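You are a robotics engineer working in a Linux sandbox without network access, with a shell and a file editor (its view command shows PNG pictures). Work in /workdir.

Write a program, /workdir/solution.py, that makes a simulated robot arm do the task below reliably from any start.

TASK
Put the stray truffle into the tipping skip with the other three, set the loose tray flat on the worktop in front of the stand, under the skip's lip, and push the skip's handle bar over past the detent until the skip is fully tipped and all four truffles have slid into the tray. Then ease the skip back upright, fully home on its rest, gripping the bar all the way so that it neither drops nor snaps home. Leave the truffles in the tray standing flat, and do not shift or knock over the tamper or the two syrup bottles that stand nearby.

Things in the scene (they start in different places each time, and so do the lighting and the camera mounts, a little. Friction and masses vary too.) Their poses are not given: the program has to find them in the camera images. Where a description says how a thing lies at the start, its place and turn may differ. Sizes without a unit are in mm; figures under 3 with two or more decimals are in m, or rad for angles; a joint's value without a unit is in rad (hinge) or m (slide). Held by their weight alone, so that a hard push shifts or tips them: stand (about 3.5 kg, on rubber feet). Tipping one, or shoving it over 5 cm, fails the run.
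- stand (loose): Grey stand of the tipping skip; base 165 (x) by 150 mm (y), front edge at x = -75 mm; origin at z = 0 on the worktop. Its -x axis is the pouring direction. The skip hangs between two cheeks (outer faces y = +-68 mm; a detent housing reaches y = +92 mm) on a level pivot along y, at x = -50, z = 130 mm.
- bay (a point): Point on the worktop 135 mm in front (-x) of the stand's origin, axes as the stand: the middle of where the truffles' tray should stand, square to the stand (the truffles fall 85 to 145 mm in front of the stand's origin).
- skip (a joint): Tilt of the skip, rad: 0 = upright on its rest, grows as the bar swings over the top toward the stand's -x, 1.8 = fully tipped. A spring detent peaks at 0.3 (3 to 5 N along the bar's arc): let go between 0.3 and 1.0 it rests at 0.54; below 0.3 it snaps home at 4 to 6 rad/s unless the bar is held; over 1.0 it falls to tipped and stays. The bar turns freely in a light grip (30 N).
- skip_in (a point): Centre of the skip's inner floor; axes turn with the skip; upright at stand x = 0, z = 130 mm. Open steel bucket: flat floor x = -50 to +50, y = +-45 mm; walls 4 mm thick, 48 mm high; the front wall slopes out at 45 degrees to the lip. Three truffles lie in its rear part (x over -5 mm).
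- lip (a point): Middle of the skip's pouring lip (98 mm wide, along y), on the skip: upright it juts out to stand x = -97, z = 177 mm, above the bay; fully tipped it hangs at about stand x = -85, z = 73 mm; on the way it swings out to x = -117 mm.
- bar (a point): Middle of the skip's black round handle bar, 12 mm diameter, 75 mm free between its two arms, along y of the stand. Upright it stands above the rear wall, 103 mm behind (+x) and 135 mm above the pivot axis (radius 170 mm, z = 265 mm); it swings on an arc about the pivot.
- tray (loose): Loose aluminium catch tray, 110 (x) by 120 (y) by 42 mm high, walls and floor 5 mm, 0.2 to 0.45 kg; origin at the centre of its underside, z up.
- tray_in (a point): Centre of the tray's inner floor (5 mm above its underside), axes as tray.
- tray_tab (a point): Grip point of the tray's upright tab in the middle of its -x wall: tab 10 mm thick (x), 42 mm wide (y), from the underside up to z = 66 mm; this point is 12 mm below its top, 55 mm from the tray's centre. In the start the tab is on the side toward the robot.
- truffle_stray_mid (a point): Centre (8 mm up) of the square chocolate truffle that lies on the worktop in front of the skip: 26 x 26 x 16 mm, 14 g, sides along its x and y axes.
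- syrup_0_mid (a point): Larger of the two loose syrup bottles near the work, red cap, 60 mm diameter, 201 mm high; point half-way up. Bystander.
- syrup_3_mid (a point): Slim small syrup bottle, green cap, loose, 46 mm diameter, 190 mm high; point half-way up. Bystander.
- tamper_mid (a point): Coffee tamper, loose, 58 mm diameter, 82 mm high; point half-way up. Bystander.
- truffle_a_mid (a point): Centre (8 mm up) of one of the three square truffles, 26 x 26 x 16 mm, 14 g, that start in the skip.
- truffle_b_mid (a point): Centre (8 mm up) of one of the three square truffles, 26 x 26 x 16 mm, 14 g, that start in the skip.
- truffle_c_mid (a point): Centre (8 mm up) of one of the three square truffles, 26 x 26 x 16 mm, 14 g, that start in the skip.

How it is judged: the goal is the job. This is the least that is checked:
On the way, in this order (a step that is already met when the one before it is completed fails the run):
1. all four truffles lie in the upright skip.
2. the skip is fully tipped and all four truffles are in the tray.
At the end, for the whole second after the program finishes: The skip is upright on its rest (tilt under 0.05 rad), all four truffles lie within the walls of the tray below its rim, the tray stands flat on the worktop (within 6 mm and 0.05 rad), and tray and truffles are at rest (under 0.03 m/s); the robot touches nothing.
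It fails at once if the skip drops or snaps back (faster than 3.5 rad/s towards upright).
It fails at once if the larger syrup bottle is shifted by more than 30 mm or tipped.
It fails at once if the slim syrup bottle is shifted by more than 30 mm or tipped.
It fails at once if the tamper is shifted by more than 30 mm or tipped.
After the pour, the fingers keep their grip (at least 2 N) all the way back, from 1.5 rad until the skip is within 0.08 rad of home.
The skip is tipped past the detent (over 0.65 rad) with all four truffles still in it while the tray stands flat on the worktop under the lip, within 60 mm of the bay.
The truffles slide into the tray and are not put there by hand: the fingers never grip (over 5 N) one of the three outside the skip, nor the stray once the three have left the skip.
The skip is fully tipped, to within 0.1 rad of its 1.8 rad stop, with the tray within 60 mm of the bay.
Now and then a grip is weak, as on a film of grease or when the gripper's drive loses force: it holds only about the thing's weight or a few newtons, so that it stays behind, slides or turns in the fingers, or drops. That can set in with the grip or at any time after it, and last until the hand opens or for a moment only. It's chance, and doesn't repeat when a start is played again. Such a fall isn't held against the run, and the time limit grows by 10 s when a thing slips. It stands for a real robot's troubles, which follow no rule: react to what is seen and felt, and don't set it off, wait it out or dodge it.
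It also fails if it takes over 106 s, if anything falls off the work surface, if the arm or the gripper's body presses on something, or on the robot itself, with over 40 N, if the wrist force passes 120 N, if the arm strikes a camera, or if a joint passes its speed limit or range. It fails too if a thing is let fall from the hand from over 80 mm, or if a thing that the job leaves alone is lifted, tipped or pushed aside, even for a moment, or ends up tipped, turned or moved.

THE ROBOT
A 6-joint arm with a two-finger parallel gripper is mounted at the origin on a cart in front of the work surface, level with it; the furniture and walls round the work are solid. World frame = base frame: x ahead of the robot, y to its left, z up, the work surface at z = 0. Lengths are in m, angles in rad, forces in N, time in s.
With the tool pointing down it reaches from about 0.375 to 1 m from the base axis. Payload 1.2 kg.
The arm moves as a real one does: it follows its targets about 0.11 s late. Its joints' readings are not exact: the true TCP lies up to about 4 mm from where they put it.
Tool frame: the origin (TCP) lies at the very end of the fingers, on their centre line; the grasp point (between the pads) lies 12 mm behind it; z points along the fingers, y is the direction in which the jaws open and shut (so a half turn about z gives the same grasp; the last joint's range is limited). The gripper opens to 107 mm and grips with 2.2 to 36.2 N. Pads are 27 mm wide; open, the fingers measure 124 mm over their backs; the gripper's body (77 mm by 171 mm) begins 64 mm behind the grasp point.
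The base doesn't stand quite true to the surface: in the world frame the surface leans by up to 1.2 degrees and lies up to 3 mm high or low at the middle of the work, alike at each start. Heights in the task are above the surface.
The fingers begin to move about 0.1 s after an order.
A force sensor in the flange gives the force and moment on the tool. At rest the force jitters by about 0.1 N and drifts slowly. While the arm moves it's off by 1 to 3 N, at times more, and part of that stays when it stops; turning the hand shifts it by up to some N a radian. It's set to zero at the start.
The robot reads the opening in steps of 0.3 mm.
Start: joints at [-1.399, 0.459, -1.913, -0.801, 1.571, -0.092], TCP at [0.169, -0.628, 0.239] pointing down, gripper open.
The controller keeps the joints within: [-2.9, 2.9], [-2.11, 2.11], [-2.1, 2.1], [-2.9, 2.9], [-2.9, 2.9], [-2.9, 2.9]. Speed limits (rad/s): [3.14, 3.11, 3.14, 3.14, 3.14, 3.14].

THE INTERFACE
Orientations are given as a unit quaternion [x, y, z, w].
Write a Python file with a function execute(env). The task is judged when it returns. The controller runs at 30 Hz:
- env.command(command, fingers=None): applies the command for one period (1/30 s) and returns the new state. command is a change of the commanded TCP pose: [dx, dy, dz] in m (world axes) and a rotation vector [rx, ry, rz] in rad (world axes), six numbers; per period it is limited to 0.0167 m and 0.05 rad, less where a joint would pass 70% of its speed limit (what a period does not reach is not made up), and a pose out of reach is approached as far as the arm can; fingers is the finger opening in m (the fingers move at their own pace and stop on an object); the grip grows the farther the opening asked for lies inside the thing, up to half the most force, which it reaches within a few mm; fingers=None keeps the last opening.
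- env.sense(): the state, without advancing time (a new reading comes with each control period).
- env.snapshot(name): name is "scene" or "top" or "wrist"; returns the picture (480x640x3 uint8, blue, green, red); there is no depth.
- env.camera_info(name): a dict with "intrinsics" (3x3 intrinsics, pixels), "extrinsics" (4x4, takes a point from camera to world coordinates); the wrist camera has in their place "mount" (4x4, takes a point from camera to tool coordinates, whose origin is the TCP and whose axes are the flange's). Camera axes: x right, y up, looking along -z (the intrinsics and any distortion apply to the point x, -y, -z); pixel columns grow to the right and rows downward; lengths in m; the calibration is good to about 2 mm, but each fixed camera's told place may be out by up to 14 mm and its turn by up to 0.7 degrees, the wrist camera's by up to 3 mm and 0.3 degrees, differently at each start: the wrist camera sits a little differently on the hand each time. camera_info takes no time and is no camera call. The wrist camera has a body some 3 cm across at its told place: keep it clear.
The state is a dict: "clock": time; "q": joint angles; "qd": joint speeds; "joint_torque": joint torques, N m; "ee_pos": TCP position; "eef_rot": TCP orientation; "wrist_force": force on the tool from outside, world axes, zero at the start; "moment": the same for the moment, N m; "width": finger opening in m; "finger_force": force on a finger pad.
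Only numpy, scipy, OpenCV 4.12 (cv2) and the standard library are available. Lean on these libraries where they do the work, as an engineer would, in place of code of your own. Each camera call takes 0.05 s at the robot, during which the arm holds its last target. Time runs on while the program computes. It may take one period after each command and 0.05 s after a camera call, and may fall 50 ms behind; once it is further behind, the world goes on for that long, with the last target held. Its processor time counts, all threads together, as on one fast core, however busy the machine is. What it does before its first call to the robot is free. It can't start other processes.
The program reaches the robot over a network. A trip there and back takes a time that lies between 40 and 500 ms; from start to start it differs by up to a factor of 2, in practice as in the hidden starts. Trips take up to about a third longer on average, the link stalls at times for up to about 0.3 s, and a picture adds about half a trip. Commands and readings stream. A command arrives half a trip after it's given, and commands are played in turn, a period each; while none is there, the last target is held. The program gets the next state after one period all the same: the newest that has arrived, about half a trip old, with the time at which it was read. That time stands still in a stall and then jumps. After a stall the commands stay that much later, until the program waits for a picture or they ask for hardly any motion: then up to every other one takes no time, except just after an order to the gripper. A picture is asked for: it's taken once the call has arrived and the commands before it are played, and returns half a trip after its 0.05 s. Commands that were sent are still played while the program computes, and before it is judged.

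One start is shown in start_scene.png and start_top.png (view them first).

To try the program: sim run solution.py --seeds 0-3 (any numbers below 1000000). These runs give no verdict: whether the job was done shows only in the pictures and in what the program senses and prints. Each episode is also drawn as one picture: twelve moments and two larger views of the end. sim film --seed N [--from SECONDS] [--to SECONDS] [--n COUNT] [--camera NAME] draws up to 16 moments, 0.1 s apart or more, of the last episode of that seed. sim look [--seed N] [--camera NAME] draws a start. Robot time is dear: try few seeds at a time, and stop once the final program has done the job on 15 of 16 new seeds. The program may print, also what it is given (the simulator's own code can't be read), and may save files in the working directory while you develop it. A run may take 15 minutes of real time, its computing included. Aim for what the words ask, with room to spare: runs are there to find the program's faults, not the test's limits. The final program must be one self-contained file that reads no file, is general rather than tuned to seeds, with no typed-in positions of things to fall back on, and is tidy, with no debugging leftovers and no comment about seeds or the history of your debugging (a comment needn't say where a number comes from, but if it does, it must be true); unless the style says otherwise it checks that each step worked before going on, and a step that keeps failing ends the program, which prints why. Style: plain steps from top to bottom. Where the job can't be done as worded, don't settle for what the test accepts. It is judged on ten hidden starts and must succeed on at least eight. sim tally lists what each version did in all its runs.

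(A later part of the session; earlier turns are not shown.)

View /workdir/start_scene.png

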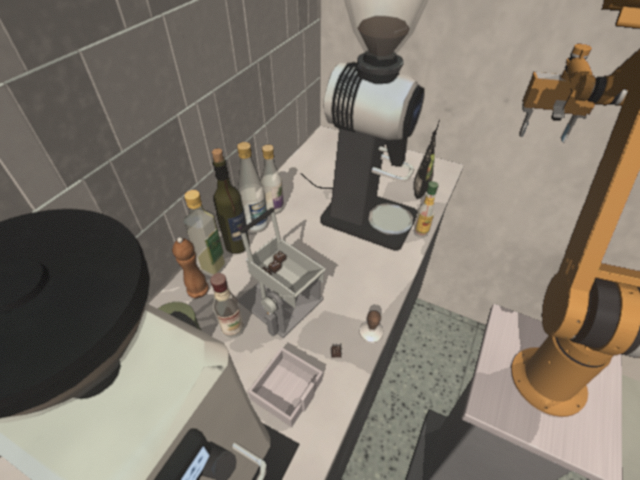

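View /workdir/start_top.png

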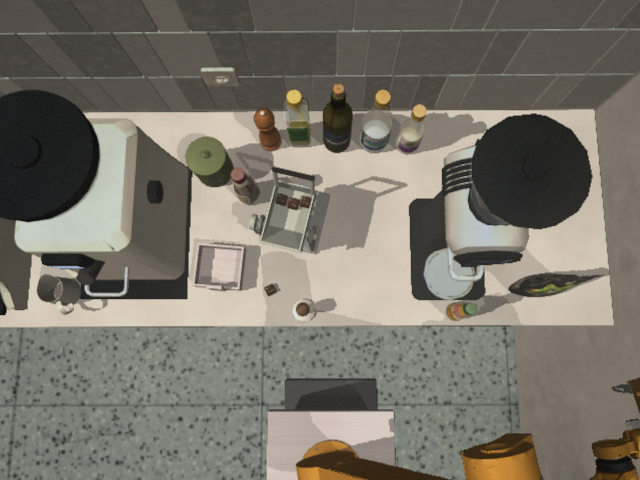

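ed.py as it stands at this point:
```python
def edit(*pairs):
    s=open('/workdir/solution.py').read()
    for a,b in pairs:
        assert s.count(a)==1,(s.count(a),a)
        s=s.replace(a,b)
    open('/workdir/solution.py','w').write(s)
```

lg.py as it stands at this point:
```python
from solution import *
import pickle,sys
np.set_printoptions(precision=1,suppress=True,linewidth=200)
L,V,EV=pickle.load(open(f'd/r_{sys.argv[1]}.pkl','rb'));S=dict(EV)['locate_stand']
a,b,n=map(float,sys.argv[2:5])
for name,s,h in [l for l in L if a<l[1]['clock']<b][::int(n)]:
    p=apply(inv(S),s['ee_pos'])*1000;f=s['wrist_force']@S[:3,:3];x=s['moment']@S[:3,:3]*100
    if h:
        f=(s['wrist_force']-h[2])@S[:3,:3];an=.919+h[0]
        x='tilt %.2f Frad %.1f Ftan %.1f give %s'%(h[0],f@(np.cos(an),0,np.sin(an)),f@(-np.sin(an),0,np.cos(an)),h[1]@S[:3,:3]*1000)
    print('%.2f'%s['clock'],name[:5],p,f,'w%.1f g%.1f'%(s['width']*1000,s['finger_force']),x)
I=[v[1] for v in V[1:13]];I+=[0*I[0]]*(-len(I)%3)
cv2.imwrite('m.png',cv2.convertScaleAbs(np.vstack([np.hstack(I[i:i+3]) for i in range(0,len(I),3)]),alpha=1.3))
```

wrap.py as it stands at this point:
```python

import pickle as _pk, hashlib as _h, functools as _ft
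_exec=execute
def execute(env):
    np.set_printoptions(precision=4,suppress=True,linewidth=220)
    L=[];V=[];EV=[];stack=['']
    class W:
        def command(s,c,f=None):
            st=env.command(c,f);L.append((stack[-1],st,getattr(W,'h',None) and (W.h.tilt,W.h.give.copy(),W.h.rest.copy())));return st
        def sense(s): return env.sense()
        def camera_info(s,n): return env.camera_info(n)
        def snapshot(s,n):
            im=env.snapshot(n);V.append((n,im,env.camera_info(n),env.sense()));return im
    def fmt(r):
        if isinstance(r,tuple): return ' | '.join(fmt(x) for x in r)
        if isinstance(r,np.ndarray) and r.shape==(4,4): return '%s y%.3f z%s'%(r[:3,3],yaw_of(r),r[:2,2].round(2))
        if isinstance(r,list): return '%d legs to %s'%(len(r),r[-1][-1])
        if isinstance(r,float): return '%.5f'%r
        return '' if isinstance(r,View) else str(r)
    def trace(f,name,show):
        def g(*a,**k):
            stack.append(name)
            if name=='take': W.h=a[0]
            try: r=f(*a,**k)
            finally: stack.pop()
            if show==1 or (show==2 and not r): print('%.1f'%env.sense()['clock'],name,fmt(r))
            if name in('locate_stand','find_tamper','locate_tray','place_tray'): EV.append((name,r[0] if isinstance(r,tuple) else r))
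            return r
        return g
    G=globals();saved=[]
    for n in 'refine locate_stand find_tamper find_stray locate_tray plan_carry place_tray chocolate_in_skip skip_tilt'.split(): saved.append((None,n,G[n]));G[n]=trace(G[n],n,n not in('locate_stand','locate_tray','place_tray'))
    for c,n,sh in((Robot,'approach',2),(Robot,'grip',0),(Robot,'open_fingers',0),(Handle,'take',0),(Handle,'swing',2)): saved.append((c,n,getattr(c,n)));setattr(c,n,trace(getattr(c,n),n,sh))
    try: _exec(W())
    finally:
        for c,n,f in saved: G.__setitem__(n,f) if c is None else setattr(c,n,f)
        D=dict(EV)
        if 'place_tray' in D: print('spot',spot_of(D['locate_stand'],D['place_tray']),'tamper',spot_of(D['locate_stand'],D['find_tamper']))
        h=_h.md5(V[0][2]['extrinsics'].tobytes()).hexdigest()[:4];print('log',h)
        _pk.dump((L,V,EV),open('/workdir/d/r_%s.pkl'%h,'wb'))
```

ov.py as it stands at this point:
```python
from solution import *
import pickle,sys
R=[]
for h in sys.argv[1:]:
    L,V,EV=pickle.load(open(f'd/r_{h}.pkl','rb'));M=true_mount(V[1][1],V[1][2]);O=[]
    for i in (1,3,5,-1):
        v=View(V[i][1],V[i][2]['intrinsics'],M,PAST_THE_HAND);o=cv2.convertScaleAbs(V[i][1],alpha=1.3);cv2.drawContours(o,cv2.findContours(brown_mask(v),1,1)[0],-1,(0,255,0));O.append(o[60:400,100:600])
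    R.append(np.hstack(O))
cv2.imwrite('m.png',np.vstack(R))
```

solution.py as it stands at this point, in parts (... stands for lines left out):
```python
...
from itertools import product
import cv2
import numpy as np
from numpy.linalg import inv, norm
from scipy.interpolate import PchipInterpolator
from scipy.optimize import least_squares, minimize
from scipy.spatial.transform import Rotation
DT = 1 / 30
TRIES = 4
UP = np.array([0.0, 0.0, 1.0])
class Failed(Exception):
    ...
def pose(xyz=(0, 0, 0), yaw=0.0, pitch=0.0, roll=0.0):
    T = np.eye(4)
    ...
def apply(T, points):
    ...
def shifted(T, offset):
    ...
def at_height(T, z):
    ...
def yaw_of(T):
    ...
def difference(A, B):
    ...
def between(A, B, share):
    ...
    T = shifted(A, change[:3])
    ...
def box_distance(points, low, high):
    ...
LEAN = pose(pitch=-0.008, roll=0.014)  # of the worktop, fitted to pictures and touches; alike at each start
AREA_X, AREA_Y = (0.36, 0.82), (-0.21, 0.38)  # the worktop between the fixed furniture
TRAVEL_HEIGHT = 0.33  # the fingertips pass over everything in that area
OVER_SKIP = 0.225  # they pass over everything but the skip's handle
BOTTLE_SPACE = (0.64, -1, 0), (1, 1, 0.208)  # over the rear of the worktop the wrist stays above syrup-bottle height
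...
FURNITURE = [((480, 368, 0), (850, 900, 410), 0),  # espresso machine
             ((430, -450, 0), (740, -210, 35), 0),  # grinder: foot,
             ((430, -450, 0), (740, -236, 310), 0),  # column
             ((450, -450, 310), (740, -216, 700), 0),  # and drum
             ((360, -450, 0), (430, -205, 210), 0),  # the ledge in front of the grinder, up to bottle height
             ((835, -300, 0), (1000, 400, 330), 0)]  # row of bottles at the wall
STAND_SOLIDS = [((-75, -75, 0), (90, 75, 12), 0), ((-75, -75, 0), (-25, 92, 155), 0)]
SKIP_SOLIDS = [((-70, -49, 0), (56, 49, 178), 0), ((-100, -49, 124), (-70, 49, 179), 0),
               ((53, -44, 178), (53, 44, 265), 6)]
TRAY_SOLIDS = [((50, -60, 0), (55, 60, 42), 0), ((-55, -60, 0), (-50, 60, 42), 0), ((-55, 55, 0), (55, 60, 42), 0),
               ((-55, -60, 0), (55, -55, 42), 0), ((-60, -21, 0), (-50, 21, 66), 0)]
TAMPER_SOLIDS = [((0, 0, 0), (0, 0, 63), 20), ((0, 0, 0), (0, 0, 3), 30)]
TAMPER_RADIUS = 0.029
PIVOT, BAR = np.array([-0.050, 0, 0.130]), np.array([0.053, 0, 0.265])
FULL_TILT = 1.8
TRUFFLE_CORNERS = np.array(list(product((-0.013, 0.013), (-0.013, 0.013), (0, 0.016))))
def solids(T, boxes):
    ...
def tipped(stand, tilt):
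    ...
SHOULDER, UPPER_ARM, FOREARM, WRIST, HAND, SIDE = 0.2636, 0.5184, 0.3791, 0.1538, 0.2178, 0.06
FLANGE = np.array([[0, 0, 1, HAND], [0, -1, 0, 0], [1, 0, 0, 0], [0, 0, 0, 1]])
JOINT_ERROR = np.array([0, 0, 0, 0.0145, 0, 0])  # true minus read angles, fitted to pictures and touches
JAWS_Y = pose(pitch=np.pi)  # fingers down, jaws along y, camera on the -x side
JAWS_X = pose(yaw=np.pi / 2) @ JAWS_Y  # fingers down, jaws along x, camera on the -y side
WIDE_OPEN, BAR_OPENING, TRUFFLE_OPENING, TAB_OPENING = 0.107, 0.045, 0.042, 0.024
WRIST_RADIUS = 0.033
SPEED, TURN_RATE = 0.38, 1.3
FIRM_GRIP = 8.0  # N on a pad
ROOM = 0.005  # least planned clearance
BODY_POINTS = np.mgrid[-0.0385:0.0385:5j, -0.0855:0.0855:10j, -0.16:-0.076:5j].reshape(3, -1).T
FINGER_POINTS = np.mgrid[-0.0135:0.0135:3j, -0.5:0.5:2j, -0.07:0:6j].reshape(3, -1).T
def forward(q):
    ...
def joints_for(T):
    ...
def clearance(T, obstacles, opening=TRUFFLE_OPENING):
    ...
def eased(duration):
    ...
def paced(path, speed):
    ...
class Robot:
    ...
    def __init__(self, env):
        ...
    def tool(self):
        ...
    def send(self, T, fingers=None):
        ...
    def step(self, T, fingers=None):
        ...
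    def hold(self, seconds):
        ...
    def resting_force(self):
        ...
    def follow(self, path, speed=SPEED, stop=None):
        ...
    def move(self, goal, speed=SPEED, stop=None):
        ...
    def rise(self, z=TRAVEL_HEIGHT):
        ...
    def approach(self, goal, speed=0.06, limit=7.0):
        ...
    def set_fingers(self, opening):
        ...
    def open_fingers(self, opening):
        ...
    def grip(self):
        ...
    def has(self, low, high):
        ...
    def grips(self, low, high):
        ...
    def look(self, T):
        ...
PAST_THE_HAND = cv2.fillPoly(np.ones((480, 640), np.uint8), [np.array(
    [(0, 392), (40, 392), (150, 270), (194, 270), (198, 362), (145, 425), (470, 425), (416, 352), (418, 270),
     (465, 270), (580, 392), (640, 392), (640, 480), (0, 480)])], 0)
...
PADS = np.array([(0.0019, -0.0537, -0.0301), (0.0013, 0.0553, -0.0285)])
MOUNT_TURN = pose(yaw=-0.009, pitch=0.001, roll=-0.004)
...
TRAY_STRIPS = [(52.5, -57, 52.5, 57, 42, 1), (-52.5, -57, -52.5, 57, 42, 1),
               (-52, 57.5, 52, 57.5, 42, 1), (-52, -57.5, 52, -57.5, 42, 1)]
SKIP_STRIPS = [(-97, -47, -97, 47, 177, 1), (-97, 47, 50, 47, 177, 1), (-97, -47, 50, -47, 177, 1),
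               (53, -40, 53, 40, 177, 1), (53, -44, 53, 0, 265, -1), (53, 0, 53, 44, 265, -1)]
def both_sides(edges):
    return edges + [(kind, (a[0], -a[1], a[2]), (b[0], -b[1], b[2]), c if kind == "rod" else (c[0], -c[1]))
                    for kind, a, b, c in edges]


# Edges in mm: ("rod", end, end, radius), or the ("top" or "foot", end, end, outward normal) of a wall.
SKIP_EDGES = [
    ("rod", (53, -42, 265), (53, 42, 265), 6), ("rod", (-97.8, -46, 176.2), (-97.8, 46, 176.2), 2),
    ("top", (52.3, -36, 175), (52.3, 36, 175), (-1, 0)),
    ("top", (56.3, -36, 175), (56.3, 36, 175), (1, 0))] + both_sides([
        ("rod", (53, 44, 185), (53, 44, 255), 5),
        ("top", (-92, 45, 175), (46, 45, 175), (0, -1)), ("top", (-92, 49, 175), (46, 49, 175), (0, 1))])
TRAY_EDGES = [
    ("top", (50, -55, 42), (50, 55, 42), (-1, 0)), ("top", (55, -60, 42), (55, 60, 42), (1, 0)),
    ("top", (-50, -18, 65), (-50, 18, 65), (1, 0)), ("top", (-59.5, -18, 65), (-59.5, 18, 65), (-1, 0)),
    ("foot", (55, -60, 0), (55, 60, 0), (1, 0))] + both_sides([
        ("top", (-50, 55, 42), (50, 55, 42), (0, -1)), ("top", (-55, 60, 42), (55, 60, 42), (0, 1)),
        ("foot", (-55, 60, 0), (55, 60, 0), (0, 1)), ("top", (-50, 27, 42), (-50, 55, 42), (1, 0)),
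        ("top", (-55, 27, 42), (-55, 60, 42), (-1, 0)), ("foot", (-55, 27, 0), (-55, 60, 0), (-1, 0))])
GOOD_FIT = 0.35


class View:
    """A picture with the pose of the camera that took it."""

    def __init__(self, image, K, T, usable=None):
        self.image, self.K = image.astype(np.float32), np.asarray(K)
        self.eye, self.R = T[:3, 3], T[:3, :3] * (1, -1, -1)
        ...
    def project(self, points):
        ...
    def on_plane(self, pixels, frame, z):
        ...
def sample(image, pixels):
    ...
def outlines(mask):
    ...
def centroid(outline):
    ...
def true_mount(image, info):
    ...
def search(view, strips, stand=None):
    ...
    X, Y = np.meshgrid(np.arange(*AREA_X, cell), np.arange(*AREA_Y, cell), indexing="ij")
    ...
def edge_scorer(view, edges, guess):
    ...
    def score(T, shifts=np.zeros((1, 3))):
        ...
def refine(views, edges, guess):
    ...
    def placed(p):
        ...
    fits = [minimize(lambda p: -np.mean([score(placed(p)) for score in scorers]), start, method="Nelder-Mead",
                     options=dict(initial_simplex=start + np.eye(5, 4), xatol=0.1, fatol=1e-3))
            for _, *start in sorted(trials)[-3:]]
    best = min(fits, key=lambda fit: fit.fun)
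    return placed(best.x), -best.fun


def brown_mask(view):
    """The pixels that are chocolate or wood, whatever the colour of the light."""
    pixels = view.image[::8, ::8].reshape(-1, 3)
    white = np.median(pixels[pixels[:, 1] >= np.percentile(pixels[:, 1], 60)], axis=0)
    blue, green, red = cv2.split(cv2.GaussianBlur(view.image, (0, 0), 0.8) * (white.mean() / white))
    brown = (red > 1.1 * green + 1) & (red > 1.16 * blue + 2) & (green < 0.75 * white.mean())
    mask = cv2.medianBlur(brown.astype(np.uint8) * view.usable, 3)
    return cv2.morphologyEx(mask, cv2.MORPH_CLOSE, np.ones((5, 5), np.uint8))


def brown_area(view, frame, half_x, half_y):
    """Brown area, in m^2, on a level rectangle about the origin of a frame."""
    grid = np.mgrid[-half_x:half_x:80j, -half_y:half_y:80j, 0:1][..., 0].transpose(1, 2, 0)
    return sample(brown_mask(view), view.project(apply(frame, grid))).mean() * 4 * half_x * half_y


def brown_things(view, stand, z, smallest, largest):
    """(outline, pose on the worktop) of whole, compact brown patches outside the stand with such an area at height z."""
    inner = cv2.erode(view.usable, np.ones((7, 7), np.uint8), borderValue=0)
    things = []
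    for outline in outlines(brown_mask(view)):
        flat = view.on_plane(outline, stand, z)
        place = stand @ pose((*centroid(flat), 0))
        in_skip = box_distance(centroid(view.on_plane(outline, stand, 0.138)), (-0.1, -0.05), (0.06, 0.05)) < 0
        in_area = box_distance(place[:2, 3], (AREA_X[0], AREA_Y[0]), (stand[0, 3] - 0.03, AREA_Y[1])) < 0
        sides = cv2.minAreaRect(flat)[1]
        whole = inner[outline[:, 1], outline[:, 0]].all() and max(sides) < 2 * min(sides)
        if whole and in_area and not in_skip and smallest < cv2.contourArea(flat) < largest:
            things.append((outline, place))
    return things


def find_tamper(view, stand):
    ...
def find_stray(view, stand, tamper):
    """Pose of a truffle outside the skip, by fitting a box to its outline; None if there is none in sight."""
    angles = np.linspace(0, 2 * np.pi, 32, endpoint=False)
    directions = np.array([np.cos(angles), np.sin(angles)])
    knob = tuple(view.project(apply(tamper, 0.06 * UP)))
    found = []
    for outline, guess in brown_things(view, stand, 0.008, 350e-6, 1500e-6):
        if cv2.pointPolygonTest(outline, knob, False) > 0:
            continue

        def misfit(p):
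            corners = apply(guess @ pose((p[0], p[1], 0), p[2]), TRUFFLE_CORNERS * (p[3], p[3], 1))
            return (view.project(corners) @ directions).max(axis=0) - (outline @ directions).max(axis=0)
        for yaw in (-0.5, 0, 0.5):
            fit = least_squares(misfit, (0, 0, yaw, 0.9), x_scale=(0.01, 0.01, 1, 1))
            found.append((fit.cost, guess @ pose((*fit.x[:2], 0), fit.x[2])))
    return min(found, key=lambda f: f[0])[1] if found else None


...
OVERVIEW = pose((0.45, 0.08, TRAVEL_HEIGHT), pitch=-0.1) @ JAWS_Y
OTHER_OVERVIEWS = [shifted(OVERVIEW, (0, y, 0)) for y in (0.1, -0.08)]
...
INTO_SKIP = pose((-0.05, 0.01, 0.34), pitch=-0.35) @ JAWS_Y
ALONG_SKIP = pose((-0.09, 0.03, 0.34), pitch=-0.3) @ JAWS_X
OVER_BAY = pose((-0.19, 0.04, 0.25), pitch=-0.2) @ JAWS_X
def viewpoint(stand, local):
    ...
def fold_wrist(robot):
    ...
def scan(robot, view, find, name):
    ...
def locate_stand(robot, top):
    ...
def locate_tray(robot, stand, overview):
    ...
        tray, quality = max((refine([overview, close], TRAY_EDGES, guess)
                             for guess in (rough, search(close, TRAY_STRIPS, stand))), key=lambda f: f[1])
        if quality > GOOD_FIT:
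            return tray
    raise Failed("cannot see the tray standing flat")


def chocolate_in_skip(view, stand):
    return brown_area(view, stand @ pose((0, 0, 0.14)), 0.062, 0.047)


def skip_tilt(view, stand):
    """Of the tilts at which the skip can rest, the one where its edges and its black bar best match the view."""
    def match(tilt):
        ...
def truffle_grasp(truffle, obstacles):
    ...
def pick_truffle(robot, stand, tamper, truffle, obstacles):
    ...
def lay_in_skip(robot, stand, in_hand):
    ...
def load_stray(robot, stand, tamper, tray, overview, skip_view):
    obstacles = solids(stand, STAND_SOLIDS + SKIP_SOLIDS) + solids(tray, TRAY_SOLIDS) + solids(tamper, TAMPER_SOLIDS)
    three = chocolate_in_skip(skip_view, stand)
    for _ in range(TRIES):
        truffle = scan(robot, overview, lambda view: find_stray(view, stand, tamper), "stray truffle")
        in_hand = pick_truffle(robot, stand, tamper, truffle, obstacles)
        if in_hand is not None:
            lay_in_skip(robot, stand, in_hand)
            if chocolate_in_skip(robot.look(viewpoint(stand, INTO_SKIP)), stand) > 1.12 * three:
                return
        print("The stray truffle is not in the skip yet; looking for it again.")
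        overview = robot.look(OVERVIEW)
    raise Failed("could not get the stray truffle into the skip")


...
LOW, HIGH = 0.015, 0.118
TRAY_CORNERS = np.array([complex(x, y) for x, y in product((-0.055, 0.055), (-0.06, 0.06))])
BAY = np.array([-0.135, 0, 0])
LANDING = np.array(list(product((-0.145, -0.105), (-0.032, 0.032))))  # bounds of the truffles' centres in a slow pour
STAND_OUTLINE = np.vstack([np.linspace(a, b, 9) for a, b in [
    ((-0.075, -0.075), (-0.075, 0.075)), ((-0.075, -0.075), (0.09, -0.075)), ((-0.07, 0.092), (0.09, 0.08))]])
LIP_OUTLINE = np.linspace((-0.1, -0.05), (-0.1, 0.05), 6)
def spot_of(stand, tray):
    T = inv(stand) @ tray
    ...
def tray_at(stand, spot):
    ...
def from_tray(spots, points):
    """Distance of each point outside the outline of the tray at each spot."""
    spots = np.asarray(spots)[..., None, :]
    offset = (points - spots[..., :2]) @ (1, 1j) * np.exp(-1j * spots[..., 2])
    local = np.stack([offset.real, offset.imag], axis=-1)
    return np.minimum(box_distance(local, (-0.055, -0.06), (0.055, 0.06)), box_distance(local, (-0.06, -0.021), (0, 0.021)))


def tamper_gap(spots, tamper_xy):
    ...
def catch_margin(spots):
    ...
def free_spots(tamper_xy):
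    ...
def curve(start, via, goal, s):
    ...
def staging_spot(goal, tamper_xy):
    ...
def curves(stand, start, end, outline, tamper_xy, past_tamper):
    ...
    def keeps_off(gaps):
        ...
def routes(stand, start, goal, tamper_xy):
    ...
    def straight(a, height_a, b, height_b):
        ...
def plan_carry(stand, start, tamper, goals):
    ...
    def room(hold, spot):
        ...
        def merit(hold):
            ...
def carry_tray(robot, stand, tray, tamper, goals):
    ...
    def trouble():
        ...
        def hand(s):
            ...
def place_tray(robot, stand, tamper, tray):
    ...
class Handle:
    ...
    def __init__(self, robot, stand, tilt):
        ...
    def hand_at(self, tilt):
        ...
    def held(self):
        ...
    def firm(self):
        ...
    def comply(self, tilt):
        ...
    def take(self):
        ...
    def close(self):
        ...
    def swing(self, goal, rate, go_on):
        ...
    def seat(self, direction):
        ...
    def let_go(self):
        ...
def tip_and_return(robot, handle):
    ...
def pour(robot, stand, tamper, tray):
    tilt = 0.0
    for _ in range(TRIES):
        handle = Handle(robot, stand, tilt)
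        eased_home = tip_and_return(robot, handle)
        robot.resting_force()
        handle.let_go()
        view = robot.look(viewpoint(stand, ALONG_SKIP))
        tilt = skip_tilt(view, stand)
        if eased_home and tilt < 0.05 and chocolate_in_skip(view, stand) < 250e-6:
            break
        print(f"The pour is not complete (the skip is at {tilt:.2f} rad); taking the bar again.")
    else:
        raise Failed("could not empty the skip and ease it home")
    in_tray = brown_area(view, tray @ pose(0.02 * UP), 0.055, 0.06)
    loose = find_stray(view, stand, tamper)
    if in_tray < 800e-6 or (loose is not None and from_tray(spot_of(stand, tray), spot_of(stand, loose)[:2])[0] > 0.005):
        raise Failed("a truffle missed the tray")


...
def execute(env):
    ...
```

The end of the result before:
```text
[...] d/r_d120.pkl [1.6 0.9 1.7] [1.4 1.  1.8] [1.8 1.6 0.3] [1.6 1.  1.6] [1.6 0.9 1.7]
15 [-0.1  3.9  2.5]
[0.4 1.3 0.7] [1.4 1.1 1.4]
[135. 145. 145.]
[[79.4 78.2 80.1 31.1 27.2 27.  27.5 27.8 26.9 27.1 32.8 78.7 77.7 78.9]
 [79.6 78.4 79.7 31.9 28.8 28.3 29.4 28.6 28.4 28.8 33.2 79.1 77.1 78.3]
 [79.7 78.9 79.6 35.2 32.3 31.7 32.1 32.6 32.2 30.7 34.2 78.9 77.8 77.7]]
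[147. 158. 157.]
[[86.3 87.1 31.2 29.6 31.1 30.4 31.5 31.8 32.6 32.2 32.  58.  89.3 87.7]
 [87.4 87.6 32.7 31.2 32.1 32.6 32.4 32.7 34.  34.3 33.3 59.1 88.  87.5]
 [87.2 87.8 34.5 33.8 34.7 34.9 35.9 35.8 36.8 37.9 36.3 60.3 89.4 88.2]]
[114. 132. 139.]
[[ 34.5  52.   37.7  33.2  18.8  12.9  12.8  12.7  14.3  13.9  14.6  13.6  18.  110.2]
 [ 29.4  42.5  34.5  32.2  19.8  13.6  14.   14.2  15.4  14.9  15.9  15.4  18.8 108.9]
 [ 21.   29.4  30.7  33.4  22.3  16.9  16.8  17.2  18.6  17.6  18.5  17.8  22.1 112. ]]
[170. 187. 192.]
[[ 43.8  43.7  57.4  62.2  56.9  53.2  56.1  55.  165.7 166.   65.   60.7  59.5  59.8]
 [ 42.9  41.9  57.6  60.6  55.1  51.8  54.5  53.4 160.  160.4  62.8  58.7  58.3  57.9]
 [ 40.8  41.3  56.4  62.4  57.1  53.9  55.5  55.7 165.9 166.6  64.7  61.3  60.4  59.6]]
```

```bash
cd /workdir; python3 - <<'E'
from ed import edit
edit(('''def brown_mask(view):
    """The pixels that are chocolate or wood, whatever the colour of the light."""''','''def brown_mask(view, faint=False):
    """The pixels that are chocolate or wood. With faint, also dark spots whose brown is washed out by sheen."""'''),
('''    mask = cv2.medianBlur(brown''','''    if faint:
        surround = cv2.morphologyEx(green, cv2.MORPH_CLOSE, np.ones((45, 45), np.uint8))
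        brown |= (green < 0.6 * np.minimum(surround, 0.6 * white.mean())) & (red > 1.03 * green) & (red > 1.07 * blue)
    mask = cv2.medianBlur(brown'''),
("def brown_area(view, frame, half_x, half_y):","def brown_area(view, frame, half_x, half_y, faint=False):"),("sample(brown_mask(view), view","sample(brown_mask(view, faint), view"),
("z, smallest, largest):","z, smallest, largest, faint=False):"),("outlines(brown_mask(view))","outlines(brown_mask(view, faint))"),
("    for outline, guess in brown_things(view, stand, 0.008, 350e-6, 1500e-6):","    for outline, guess in (thing for faint in (False, True)\n                           for thing in brown_things(view, stand, 0.008, 330e-6, 1200e-6, faint)):"),
('''            return (view.project(corners) @ directions).max(axis=0) - (outline @ directions).max(axis=0)
''','''            widths = (view.project(corners) @ directions).max(axis=0) - (outline @ directions).max(axis=0)
            return np.r_[widths, 20 * (p[3] - 0.85)]  # its rounded corners make it look smaller than the box
'''),("(0, 0, yaw, 0.9)","(0, 0, yaw, 0.85)"),
("def chocolate_in_skip(view, stand):\n    return brown_area(view, stand @ pose((0, 0, 0.14)), 0.062, 0.047)","def chocolate_in_skip(view, stand, faint=False):\n    return brown_area(view, stand @ pose((0, 0, 0.14)), 0.062, 0.047, faint)"),
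("    three = chocolate_in_skip(skip_view, stand)\n",""),
('''            if chocolate_in_skip(robot.look(viewpoint(stand, INTO_SKIP)), stand) > 1.12 * three:
''','''            view = robot.look(viewpoint(stand, INTO_SKIP))
            if any(chocolate_in_skip(view, stand, faint) - chocolate_in_skip(skip_view, stand, faint) > TRUFFLE_SHOWS
                   for faint in (False, True)):
'''),
("< 250e-6:","< TRUFFLE_SHOWS:"),("in_tray < 800e-6","in_tray < 4 * TRUFFLE_SHOWS"),("0.055, 0.06)\n    loose","0.055, 0.06, faint=True)\n    loose"),
("GOOD_FIT = 0.35\n","GOOD_FIT = 0.35\nTRUFFLE_SHOWS = 250e-6  # least brown area, in m^2, that counts as a truffle\n"),
)
from solution import *
import pickle,glob,os
np.set_printoptions(precision=1,suppress=True,linewidth=250)
for f in sorted(glob.glob('d/r_*'),key=os.path.getmtime):
    L,V,EV=pickle.load(open(f,'rb'));S=dict(EV)['locate_stand'];M=true_mount(V[1][1],V[1][2]);W=[View(v[1],v[2]['intrinsics'],forward(v[3]['q']+JOINT_ERROR)@M,PAST_THE_HAND) for v in V[1:]];P=find_tamper(W[0],S)
    print(f,*[(r:=find_stray(w,S,P)) is not None and np.r_[r[:2,3]*1000,np.degrees(yaw_of(r))%90] for w in W[:5]],[int(1e6*chocolate_in_skip(w,S,True)) for w in W[2:6]+W[-1:]])
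E
sed -i 's/brown_mask(v)/brown_mask(v,True)/' ov.py; sed -i "s/'refine locate_stand/'locate_stand/; s/ chocolate_in_skip skip/ skip/; s/n not in('locate_stand','locate_tray','place_tray')/n!='place_tray'/" wrap.py; bash run.sh 104-109
```

```text
d/r_1825.pkl [450.6  28.   84.4] [453.6  26.7  84.4] False [450.6  27.8  85.1] False [2263, 0, 2986, 1300, 0]
d/r_9f25.pkl [422.6 -50.3  24.1] [420.8 -51.9  23.2] False [420.9 -51.8  24.3] False [2451, 0, 3190, 7, 0]
d/r_09a1.pkl [440.5  35.3  29.1] [442.   34.6  29. ] False [440.2  34.   30.2] False [2325, 2739, 3134, 3218, 0]
d/r_9140.pkl [468.5 157.2  19.9] [468.7 157.6  20.8] False [469.5 158.1  21. ] False [2216, 1242, 2832, 2245, 0]
d/r_0dfe.pkl [463.8 119.2  54.7] [464.6 117.1  54.6] False [465.2 120.4  56. ] False [2464, 0, 3059, 2367, 0]
d/r_9a96.pkl [445.6  87.5  46.5] [444.7  85.   46.2] False [446.9  87.6  47.6] False [2367, 36, 3083, 1158, 0]
d/r_c590.pkl [460.8  -0.1   2.2] [459.9  -0.5   4.1] False [460.5  -0.2   1.1] [461.   -0.2   3.8] [2318, 2271, 36, 2961, 0]
d/r_d120.pkl [443.  -52.6  49.7] [442.7 -55.1  51.2] False [442.9 -53.4  50.4] [443.8 -52.8  56.4] [2425, 0, 158, 0, 0]
seed 104: ran (63.12 s, 2.74 s of it while the program computed)
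  peaks (forces smoothed over 0.04 s; joint_speed as a share of its limit): {'wrist_N': 12.41, 'joint_speed': 0.47}
  printed:
    11.8 locate_stand [ 0.6268 -0.0515  0.0025] y-0.260 z[-0.01 -0.01] | 
    11.8 find_tamper [0.4098 0.1554 0.0037] y-0.260 z[-0.01 -0.01]
    12.0 find_stray [ 0.4402 -0.0168  0.0015] y-0.930 z[-0.01 -0.01]
    13.7 find_stray [ 0.4417 -0.0168  0.0015] y0.589 z[-0.01 -0.01]
    The stray truffle is in the skip.
    26.8 locate_tray [0.5076 0.2511 0.0071] y-0.094 z[-0.01 -0.01]
    27.0 plan_carry [-0.055   0.0007  0.038 ] y-1.571 z[0.   0.05] | 2 legs to [-0.139  0.     0.     0.015]
    The tray stands under the lip.
    61.6 skip_tilt 0.00000
    61.7 find_stray [ 0.5247 -0.0036  0.0024] y-1.162 z[-0.01 -0.01]
    The truffles are in the tray and the skip is home.
    spot [-0.1418 -0.0008 -0.0071] tamper [-0.2629  0.1441  0.    ]
    log e74c
seed 105: ran (63.56 s, 3.07 s of it while the program computed)
  peaks (forces smoothed over 0.04 s; joint_speed as a share of its limit): {'wrist_N': 10.84, 'joint_speed': 0.47}
  printed:
    12.5 locate_stand [ 0.6591 -0.07    0.003 ] y0.009 z[-0.01 -0.01] | 
    12.5 find_tamper [0.4013 0.1852 0.0045] y0.009 z[-0.01 -0.01]
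    12.7 find_stray [ 0.4736 -0.0432  0.0019] y-0.166 z[-0.01 -0.01]
    14.4 find_stray [ 0.4734 -0.0441  0.0019] y-0.158 z[-0.01 -0.01]
    The stray truffle is in the skip.
    27.0 locate_tray [0.5359 0.268  0.0013] y0.042 z[-0.01 -0.01]
    27.3 plan_carry [-0.055  0.     0.038] y-1.571 z[0. 0.] | 2 legs to [-0.139  0.012  0.     0.015]
    The tray stands under the lip.
    62.1 skip_tilt 0.01000
    62.2 find_stray None
    The truffles are in the tray and the skip is home.
    spot [-0.1406  0.0113 -0.0033] tamper [-0.2556  0.2575  0.    ]
    log 9580
seed 106: ran (62.97 s, 2.83 s of it while the program computed)
  peaks (forces smoothed over 0.04 s; joint_speed as a share of its limit): {'wrist_N': 10.88, 'joint_speed': 0.47}
  printed:
    12.1 locate_stand [0.6486 0.005  0.0049] y-0.028 z[-0.01 -0.01] | 
    12.1 find_tamper [0.3957 0.1574 0.005 ] y-0.028 z[-0.01 -0.01]
    12.3 find_stray [ 0.4488 -0.0062  0.0032] y0.906 z[-0.01 -0.01]
    14.1 find_stray [ 0.4494 -0.0055  0.0032] y-0.653 z[-0.01 -0.01]
    The stray truffle is in the skip.
    26.7 locate_tray [0.5119 0.2419 0.0042] y-0.312 z[-0.01 -0.01]
    26.9 plan_carry [-0.055   0.0007  0.038 ] y-1.571 z[0.   0.05] | 2 legs to [-0.139  0.     0.     0.015]
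    The tray stands under the lip.
    61.5 skip_tilt 0.00000
    61.6 find_stray [ 0.4682 -0.029   0.003 ] y-0.083 z[-0.01 -0.01]
    The truffles are in the tray and the skip is home.
    spot [-0.141   0.0001 -0.0082] tamper [-0.257   0.1453 -0.    ]
    log 31cd
seed 107: ran (93.3 s, 5.9 s of it while the program computed)
  peaks (forces smoothed over 0.04 s; joint_speed as a share of its limit): {'wrist_N': 10.48, 'joint_speed': 0.49}
  printed:
    12.3 locate_stand [ 0.6318 -0.0497  0.0026] y0.163 z[-0.01 -0.01] | 
    12.3 find_tamper [0.3936 0.1436 0.0034] y0.163 z[-0.01 -0.01]
    12.6 find_stray [ 0.4282 -0.0155  0.0014] y-0.242 z[-0.01 -0.01]
    14.5 find_stray [ 0.4285 -0.0153  0.0014] y-0.208 z[-0.01 -0.01]
    The stray truffle is in the skip.
    27.1 locate_tray [0.5676 0.2498 0.0038] y0.490 z[-0.01 -0.01]
    27.7 plan_carry [-0.055  -0.0021  0.0382] y-1.571 z[ 0.   -0.15] | 4 legs to [-0.139  0.     0.     0.015]
    The tray slipped or met something; setting it down.
    40.9 locate_tray [0.5659 0.2485 0.0032] y0.481 z[-0.01 -0.01]
    The tray is not under the lip yet; taking a new grip.
    41.1 plan_carry [-0.055  -0.0021  0.0382] y-1.571 z[ 0.   -0.15] | 4 legs to [-0.139  0.     0.     0.015]
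    The tray slipped or met something; setting it down.
    54.2 locate_tray [0.5639 0.2475 0.004 ] y0.471 z[-0.01 -0.01]
    The tray is not under the lip yet; taking a new grip.
    54.5 plan_carry [-0.055  -0.0021  0.0382] y-1.571 z[ 0.   -0.15] | 4 legs to [-0.139  0.     0.     0.015]
    The tray stands under the lip.
    91.8 skip_tilt 0.00000
    91.9 find_stray [ 0.4485 -0.0378  0.0013] y0.165 z[-0.01 -0.01]
    The truffles are in the tray and the skip is home.
    spot [-0.1397 -0.0012 -0.0055] tamper [-0.2036  0.2295 -0.    ]
    log 0296
seed 108: ran (62.35 s, 2.93 s of it while the program computed)
  peaks (forces smoothed over 0.04 s; joint_speed as a share of its limit): {'wrist_N': 11.83, 'joint_speed': 0.47}
  printed:
    11.8 locate_stand [0.638  0.016  0.0042] y-0.105 z[-0.01 -0.01] | 
    11.8 find_tamper [0.4012 0.1498 0.0042] y-0.105 z[-0.01 -0.01]
    12.0 find_stray [0.4433 0.0627 0.0033] y0.510 z[-0.01 -0.01]
    13.8 find_stray [0.4432 0.0614 0.0033] y-1.053 z[-0.01 -0.01]
    The stray truffle is in the skip.
    26.2 locate_tray [0.4887 0.2574 0.0068] y0.391 z[-0.01 -0.01]
    26.4 plan_carry [-0.055  0.     0.038] y-1.571 z[0. 0.] | 2 legs to [-0.139  0.     0.     0.015]
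    The tray stands under the lip.
    60.9 skip_tilt 0.00000
    61.0 find_stray [ 0.4609 -0.0024  0.0026] y0.617 z[-0.01 -0.01]
    The truffles are in the tray and the skip is home.
    spot [-0.1416 -0.0014 -0.0136] tamper [-0.2496  0.1081 -0.    ]
    log c873
seed 109: ran (60.98 s, 2.64 s of it while the program computed)
  peaks (forces smoothed over 0.04 s; joint_speed as a share of its limit): {'wrist_N': 12.46, 'joint_speed': 0.47}
  printed:
    11.5 locate_stand [0.6604 0.0562 0.0043] y-0.210 z[-0.01 -0.01] | 
    11.5 find_tamper [0.4147 0.1849 0.0041] y-0.210 z[-0.01 -0.01]
    11.8 find_stray [0.474  0.0491 0.0027] y0.225 z[-0.01 -0.01]
    13.3 find_stray [0.4741 0.0481 0.0027] y0.181 z[-0.01 -0.01]
    The stray truffle is in the skip.
    25.5 locate_tray [0.5953 0.2481 0.0073] y0.360 z[-0.01 -0.01]
    25.7 plan_carry [-0.055  0.     0.038] y-1.571 z[0. 0.] | 2 legs to [-0.139  0.     0.     0.015]
    The tray stands under the lip.
    59.5 skip_tilt 0.02000
    59.6 find_stray [0.4925 0.0562 0.0029] y-0.652 z[-0.01 -0.01]
    The truffles are in the tray and the skip is home.
    spot [-0.1419 -0.001  -0.0126] tamper [-0.2671  0.0748 -0.    ]
    log af25
seed 104 drawn, picture: /workdir/pics/film_26_104.png
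seed 105 drawn, picture: /workdir/pics/film_26_105.png
seed 106 drawn, picture: /workdir/pics/film_26_106.png
seed 107 drawn, picture: /workdir/pics/film_26_107.png
seed 108 drawn, picture: /workdir/pics/film_26_108.png
seed 109 drawn, picture: /workdir/pics/film_26_109.png
6 run
```

```bash
cd /workdir; python3 lg.py 0296 30.6 34.5 3;python3 lg.py 0296 44 47 3;python3 lg.py 0296 57.5 59.5 4
cat > fin.py <<'E'
from solution import *
import pickle,sys
np.set_printoptions(precision=1,suppress=True)
O=[]
for h in sys.argv[1:]:
    L,V,EV=pickle.load(open(f'd/r_{h}.pkl','rb'));o=cv2.convertScaleAbs(V[-1][1],alpha=1.3)[60:340,100:600].copy();cv2.putText(o,h,(5,25),0,.8,(0,0,255),2);O.append(o)
    H=[(s,x[0]) for n,s,x in L if x]
    if H:
        k=np.argmax([t for s,t in H]);R=[s for s,t in H[k:] if .05<t<1.55] or [H[0][0]]
        print(h,'max tilt %.3f end %.3f'%(H[k][1],H[-1][1]),'return: min grip %.1f width %.1f-%.1f'%(min(s['finger_force'] for s in R),1e3*min(s['width'] for s in R),1e3*max(s['width'] for s in R)))
O+=[0*O[0]]*(-len(O)%4);cv2.imwrite('m.png',np.vstack([np.hstack(O[i:i+4]) for i in range(0,len(O),4)]))
E
python3 fin.py e74c 9580 31cd 0296 c873 af25 9140 9f25
```

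View /workdir/m.png

```text
30.61 grip [-62.9 287.1  42.6] [1.2 0.4 1.2] w24.1 g0.0 [12.4  9.2 -6.6]
30.72 grip [-63. 287.  38.] [1.4 0.5 0.7] w24.1 g0.0 [11.5  8.9 -6.9]
30.82 grip [-63.1 287.   36. ] [0.8 0.6 1.2] w24.1 g0.0 [12.8 10.2 -6.2]
30.93 grip [-63.1 287.   35.9] [0.7 0.6 1.3] w15.4 g0.0 [13.7 10.8 -4.1]
31.01 grip [-63.1 286.9  35.8] [0.6 0.6 0.6] w10.0 g18.1 [12.6 30.2 -7.8]
31.10 grip [-63.1 286.9  35.8] [1.2 0.8 1.2] w10.0 g18.1 [14.2 24.7 -5.6]
31.22 place [-63.1 286.9  35.8] [1.8 0.8 1.2] w10.0 g9.1 [12.2 12.  -3.2]
31.32 place [-63.1 286.9  35.8] [1.8 1.  1.3] w10.0 g8.6 [12.2  9.9 -5.5]
31.42 place [-63.1 286.9  35.8] [1.8 1.1 1.4] w10.0 g8.6 [11.8 11.7 -3.8]
31.52 place [-63.1 286.9  36.8] [ 1.5  0.5 -0.3] w10.0 g8.6 [11.8 14.8 -4.6]
31.62 place [-63.5 286.8  44.3] [ 1.7  0.3 -1. ] w10.0 g8.6 [ 9.7  8.5 -7.6]
31.72 place [-63.6 286.8  58.3] [ 1.  -0.  -0.2] w10.0 g8.6 [11.1  9.5 -5.2]
31.81 place [-63.2 286.9  75.6] [ 0.7  0.2 -0.5] w2.7 g0.0 [ 8.1  4.4 -5.5]
31.92 place [-62.7 287.   95.5] [1.9 0.1 0.6] w0.5 g0.0 [ 8.8  6.9 -8.9]
32.00 place [-62.6 287.  109.7] [1.1 0.6 1.6] w0.5 g0.0 [ 8.8  6.7 -7.5]
32.11 open_ [-62.1 287.2 117.2] [1.8 0.6 0.6] w0.5 g0.0 [ 7.9  5.1 -7.7]
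32.23 open_ [-62.6 287.  116.3] [1.1 0.5 0.2] w0.5 g0.0 [ 9.4  6.5 -4.9]
32.32 open_ [-62.9 287.  115.5] [1.3 0.7 0.9] w0.5 g0.0 [12.6 11.1 -5.5]
32.42 open_ [-63.  287.  115.3] [0.8 0.3 0.9] w5.1 g0.0 [11.1  9.7 -4.8]
32.52 open_ [-63.  287.  115.3] [1.  0.4 1.1] w20.3 g0.0 [10.6  9.4 -4.8]
32.62 place [-63.  287.  115.3] [0.8 0.4 1. ] w23.6 g0.0 [11.6 10.2 -5.4]
32.71 place [-63.  287.  115.3] [0.8 0.5 1.1] w23.8 g0.0 [10.7  9.7 -5.1]
32.83 place [-63.  287.  115.3] [1.1 0.5 1. ] w24.1 g0.0 [12.5  9.7 -5.8]
32.92 place [-63.4 286.9 115.9] [1.3 0.5 0. ] w24.1 g0.0 [11.2  8.5 -6.3]
33.02 place [-63.7 286.9 121.2] [ 1.5  0.8 -0.8] w24.1 g0.0 [ 9.6  4.9 -6.3]
33.12 place [-63.2 287.1 133.2] [0.9 1.3 0.1] w24.1 g0.0 [ 8.4  4.3 -9.3]
33.23 place [-62.5 287.4 146.5] [1. 1. 1.] w24.1 g0.0 [  8.7   5.8 -10.2]
33.33 place [-62.1 287.5 154.6] [1.4 0.7 0.9] w24.1 g0.0 [ 9.   6.2 -6.4]
33.38 place [-62.2 287.6 156.1] [1.3 1.  0.4] w24.1 g0.0 [ 8.4  4.3 -7.7]
33.52 place [-63.3 287.7 158. ] [ 1.5  0.4 -0.9] w24.1 g0.0 [ 6.6  2.9 -5.6]
33.62 place [-64.9 289.1 164.4] [1.2 0.9 0.4] w24.1 g0.0 [ 9.   5.8 -8.1]
33.72 place [-67.3 290.9 171.8] [ 2.3 -0.4 -2.3] w24.1 g0.0 [ 6.5  1.  -7.9]
33.83 place [-74.2 296.1 194.3] [ 1.3 -0.2  0.1] w24.1 g0.0 [ 7.2  5.  -9.5]
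33.92 place [-78.5 300.5 213.5] [0.5 0.2 1. ] w24.1 g0.0 [ 8.8  5.8 -4.4]
34.02 place [-79.6 301.8 218.9] [1.3 0.9 0.9] w24.1 g0.0 [ 8.6  8.1 -8.8]
34.12 place [-80.6 300.7 217.9] [2.4 1.5 1. ] w35.5 g0.0 [16.7  7.  -8.9]
34.22 place [-84.7 292.2 215.7] [ 2.7  2.7 -0.1] w53.7 g0.0 [20.4  2.1 -7.2]
34.31 place [-93.7 270.8 217.3] [1.9 2.2 0.2] w72.6 g0.0 [15.2  5.4 -7.8]
34.42 place [-107.9  235.1  223.5] [2.2 1.2 0.2] w95.4 g0.0 [ 7.5  8.5 -7.7]
44.01 appro [-64.9 286.3  45.8] [1.6 0.1 0.7] w24.1 g0.0 [10.4  7.6 -5. ]
44.09 grip [-65.  286.3  41.2] [1.3 0.1 0.4] w24.1 g0.0 [ 9.9  7.2 -5.5]
44.20 grip [-65.2 286.2  37.1] [1.1 0.7 0.7] w24.1 g0.0 [10.2  8.  -7.2]
44.30 grip [-65.2 286.2  36. ] [1.5 0.7 0.7] w24.1 g0.0 [10.3  8.7 -7.6]
44.41 grip [-65.1 286.2  35.9] [1.3 1.  0.7] w14.1 g0.0 [11.1  8.2 -9.5]
44.49 grip [-65.2 286.2  35.9] [2.  0.8 1. ] w10.0 g18.1 [10.3 21.3 -9.1]
44.61 grip [-65.2 286.2  35.9] [1.5 0.6 1. ] w10.0 g18.1 [ 1.2 37.9 -9.4]
44.67 place [-65.2 286.2  35.9] [1.6 0.6 1.2] w10.0 g18.0 [  2.5  27.8 -10.3]
44.80 place [-65.2 286.2  35.9] [1.7 0.5 1. ] w10.0 g18.0 [ 2.1 28.4 -9.7]
44.89 place [-65.2 286.2  35.9] [1.6 0.6 1. ] w10.0 g18.0 [ 2.7 29.6 -9.6]
45.01 place [-65.2 286.2  37.4] [ 2.5  0.8 -1.9] w10.0 g18.0 [  9.3  13.3 -10. ]
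45.11 place [-65.5 286.3  46.4] [ 1.7  0.2 -1.7] w10.0 g18.0 [ 9.8 12.8 -4.8]
45.21 place [-65.5 286.4  62.3] [ 1.3 -0.5 -1.4] w9.5 g17.9 [ 7.9 11.  -5.8]
45.30 place [-65.1 286.7  79. ] [ 1.7  0.7 -0.5] w1.6 g0.0 [ 7.   1.7 -7.1]
45.40 place [-64.8 286.6  97.1] [0.4 0.3 0.4] w0.5 g0.0 [ 8.7  5.6 -2.7]
45.51 place [-64.4 286.6 113.8] [0.9 1.1 1.1] w0.5 g0.0 [ 5.6  4.4 -7.5]
45.61 open_ [-64.3 286.5 117.3] [1.8 1.  0.2] w0.5 g0.0 [ 8.2  6.8 -9.9]
45.71 open_ [-64.7 286.3 116.4] [1.5 0.8 0.3] w0.5 g0.0 [ 9.8  7.6 -9.3]
45.81 open_ [-64.9 286.3 115.6] [2.2 0.4 0.3] w0.5 g0.0 [ 9.2  5.8 -6.5]
45.90 open_ [-65.  286.2 115.4] [1.8 0.4 0.3] w6.2 g0.0 [10.2  8.2 -7.9]
46.00 open_ [-65.  286.2 115.4] [1.8 0.3 0.2] w20.9 g0.0 [ 9.6  8.1 -6. ]
46.09 place [-65.  286.2 115.4] [1.7 0.1 0.2] w23.6 g0.0 [ 8.9  7.3 -6.8]
46.20 place [-65.  286.2 115.4] [1.6 0.2 0.1] w23.8 g0.0 [ 9.1  6.4 -7.1]
46.30 place [-65.  286.2 115.5] [1.5 0.1 0.6] w24.1 g0.0 [ 9.7  6.6 -6.5]
46.40 place [-65.4 286.2 115.8] [ 1.5  0.6 -0.5] w24.1 g0.0 [ 9.2  5.5 -8. ]
46.51 place [-65.8 286.1 121.3] [ 1.   1.4 -1. ] w24.1 g0.0 [ 7.8  5.3 -7.7]
46.61 place [-65.3 286.4 133.3] [ 1.   1.1 -0.2] w24.1 g0.0 [ 9.4  4.9 -4.9]
46.68 place [-64.7 286.6 143.5] [0.7 0.1 0.3] w24.1 g0.0 [ 9.   5.4 -5.6]
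46.80 place [-64.2 286.8 154.3] [0.9 0.4 0.9] w24.1 g0.0 [ 9.9  6.7 -6.2]
46.90 place [-64.3 286.8 156.3] [ 1.4  0.3 -0.1] w24.1 g0.0 [ 8.1  4.1 -5.4]
57.58 grip [-67.3 286.   39.2] [1.  0.8 1.2] w24.1 g0.0 [12.5  9.2 -6.3]
57.73 grip [-67.6 286.   36. ] [1.3 1.2 0.7] w24.1 g0.0 [10.8  8.9 -8.8]
57.85 grip [-67.4 286.   35.9] [3.7 1.6 3. ] w14.1 g2.8 [ 28.3 -62.1  10.8]
57.99 grip [-67.6 286.   35.9] [1.  0.6 0.3] w10.0 g18.1 [ 6.  21.5 -6.2]
58.12 place [-67.6 286.   35.9] [0.9 0.6 0.4] w10.0 g18.1 [ 6.2 22.4 -7.3]
58.26 place [-67.6 286.   35.9] [1.  0.6 0.5] w10.0 g18.1 [ 5.5 22.  -6.3]
58.38 place [-67.5 286.   35.9] [ 0.9  0.5 -1.1] w10.0 g18.1 [ 8.8 29.7 -8.4]
58.40 place [-67.5 286.   36. ] [ 1.1  0.9 -2.7] w10.0 g18.1 [15.2 22.7 -6.2]
58.66 place [-67.3 286.3  55.6] [ 1.9  0.7 -1.9] w10.0 g18.1 [12.3 17.7 -7.8]
58.79 place [-67.1 286.4  58.5] [ 1.8  0.5 -3.4] w10.0 g18.1 [13.  18.8 -6.6]
58.92 place [-68.6 286.1  70.7] [ 1.3  0.5 -3.7] w10.0 g18.1 [13.3 26.8 -7.4]
59.06 place [-67.3 286.3  97.9] [ 1.7  0.3 -2. ] w10.0 g18.1 [13.  23.3 -7.8]
59.19 place [-67.  286.2 122.1] [ 1.5  1.7 -3. ] w10.0 g18.1 [11.1 21.1 -8. ]
59.32 place [-67.  286.1 142.3] [ 1.6  1.7 -2.8] w10.0 g18.1 [10.4 20.4 -9.4]
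59.46 place [-66.9 286.1 153.8] [ 1.7  0.5 -2.3] w10.0 g18.1 [10.3 19.8 -6. ]
e74c max tilt 1.796 end -0.023 return: min grip 18.1 width 11.4-11.4
9580 max tilt 1.804 end -0.013 return: min grip 18.1 width 11.4-11.4
31cd max tilt 1.799 end -0.017 return: min grip 18.1 width 11.4-11.4
0296 max tilt 1.800 end -0.016 return: min grip 18.1 width 11.4-11.4
c873 max tilt 1.800 end -0.017 return: min grip 18.1 width 11.4-11.4
af25 max tilt 1.800 end -0.018 return: min grip 18.1 width 11.4-11.4
9140 max tilt 1.805 end -0.011 return: min grip 18.1 width 11.4-11.4
9f25 max tilt 1.814 end 0.000 return: min grip 18.1 width 11.4-11.4
```

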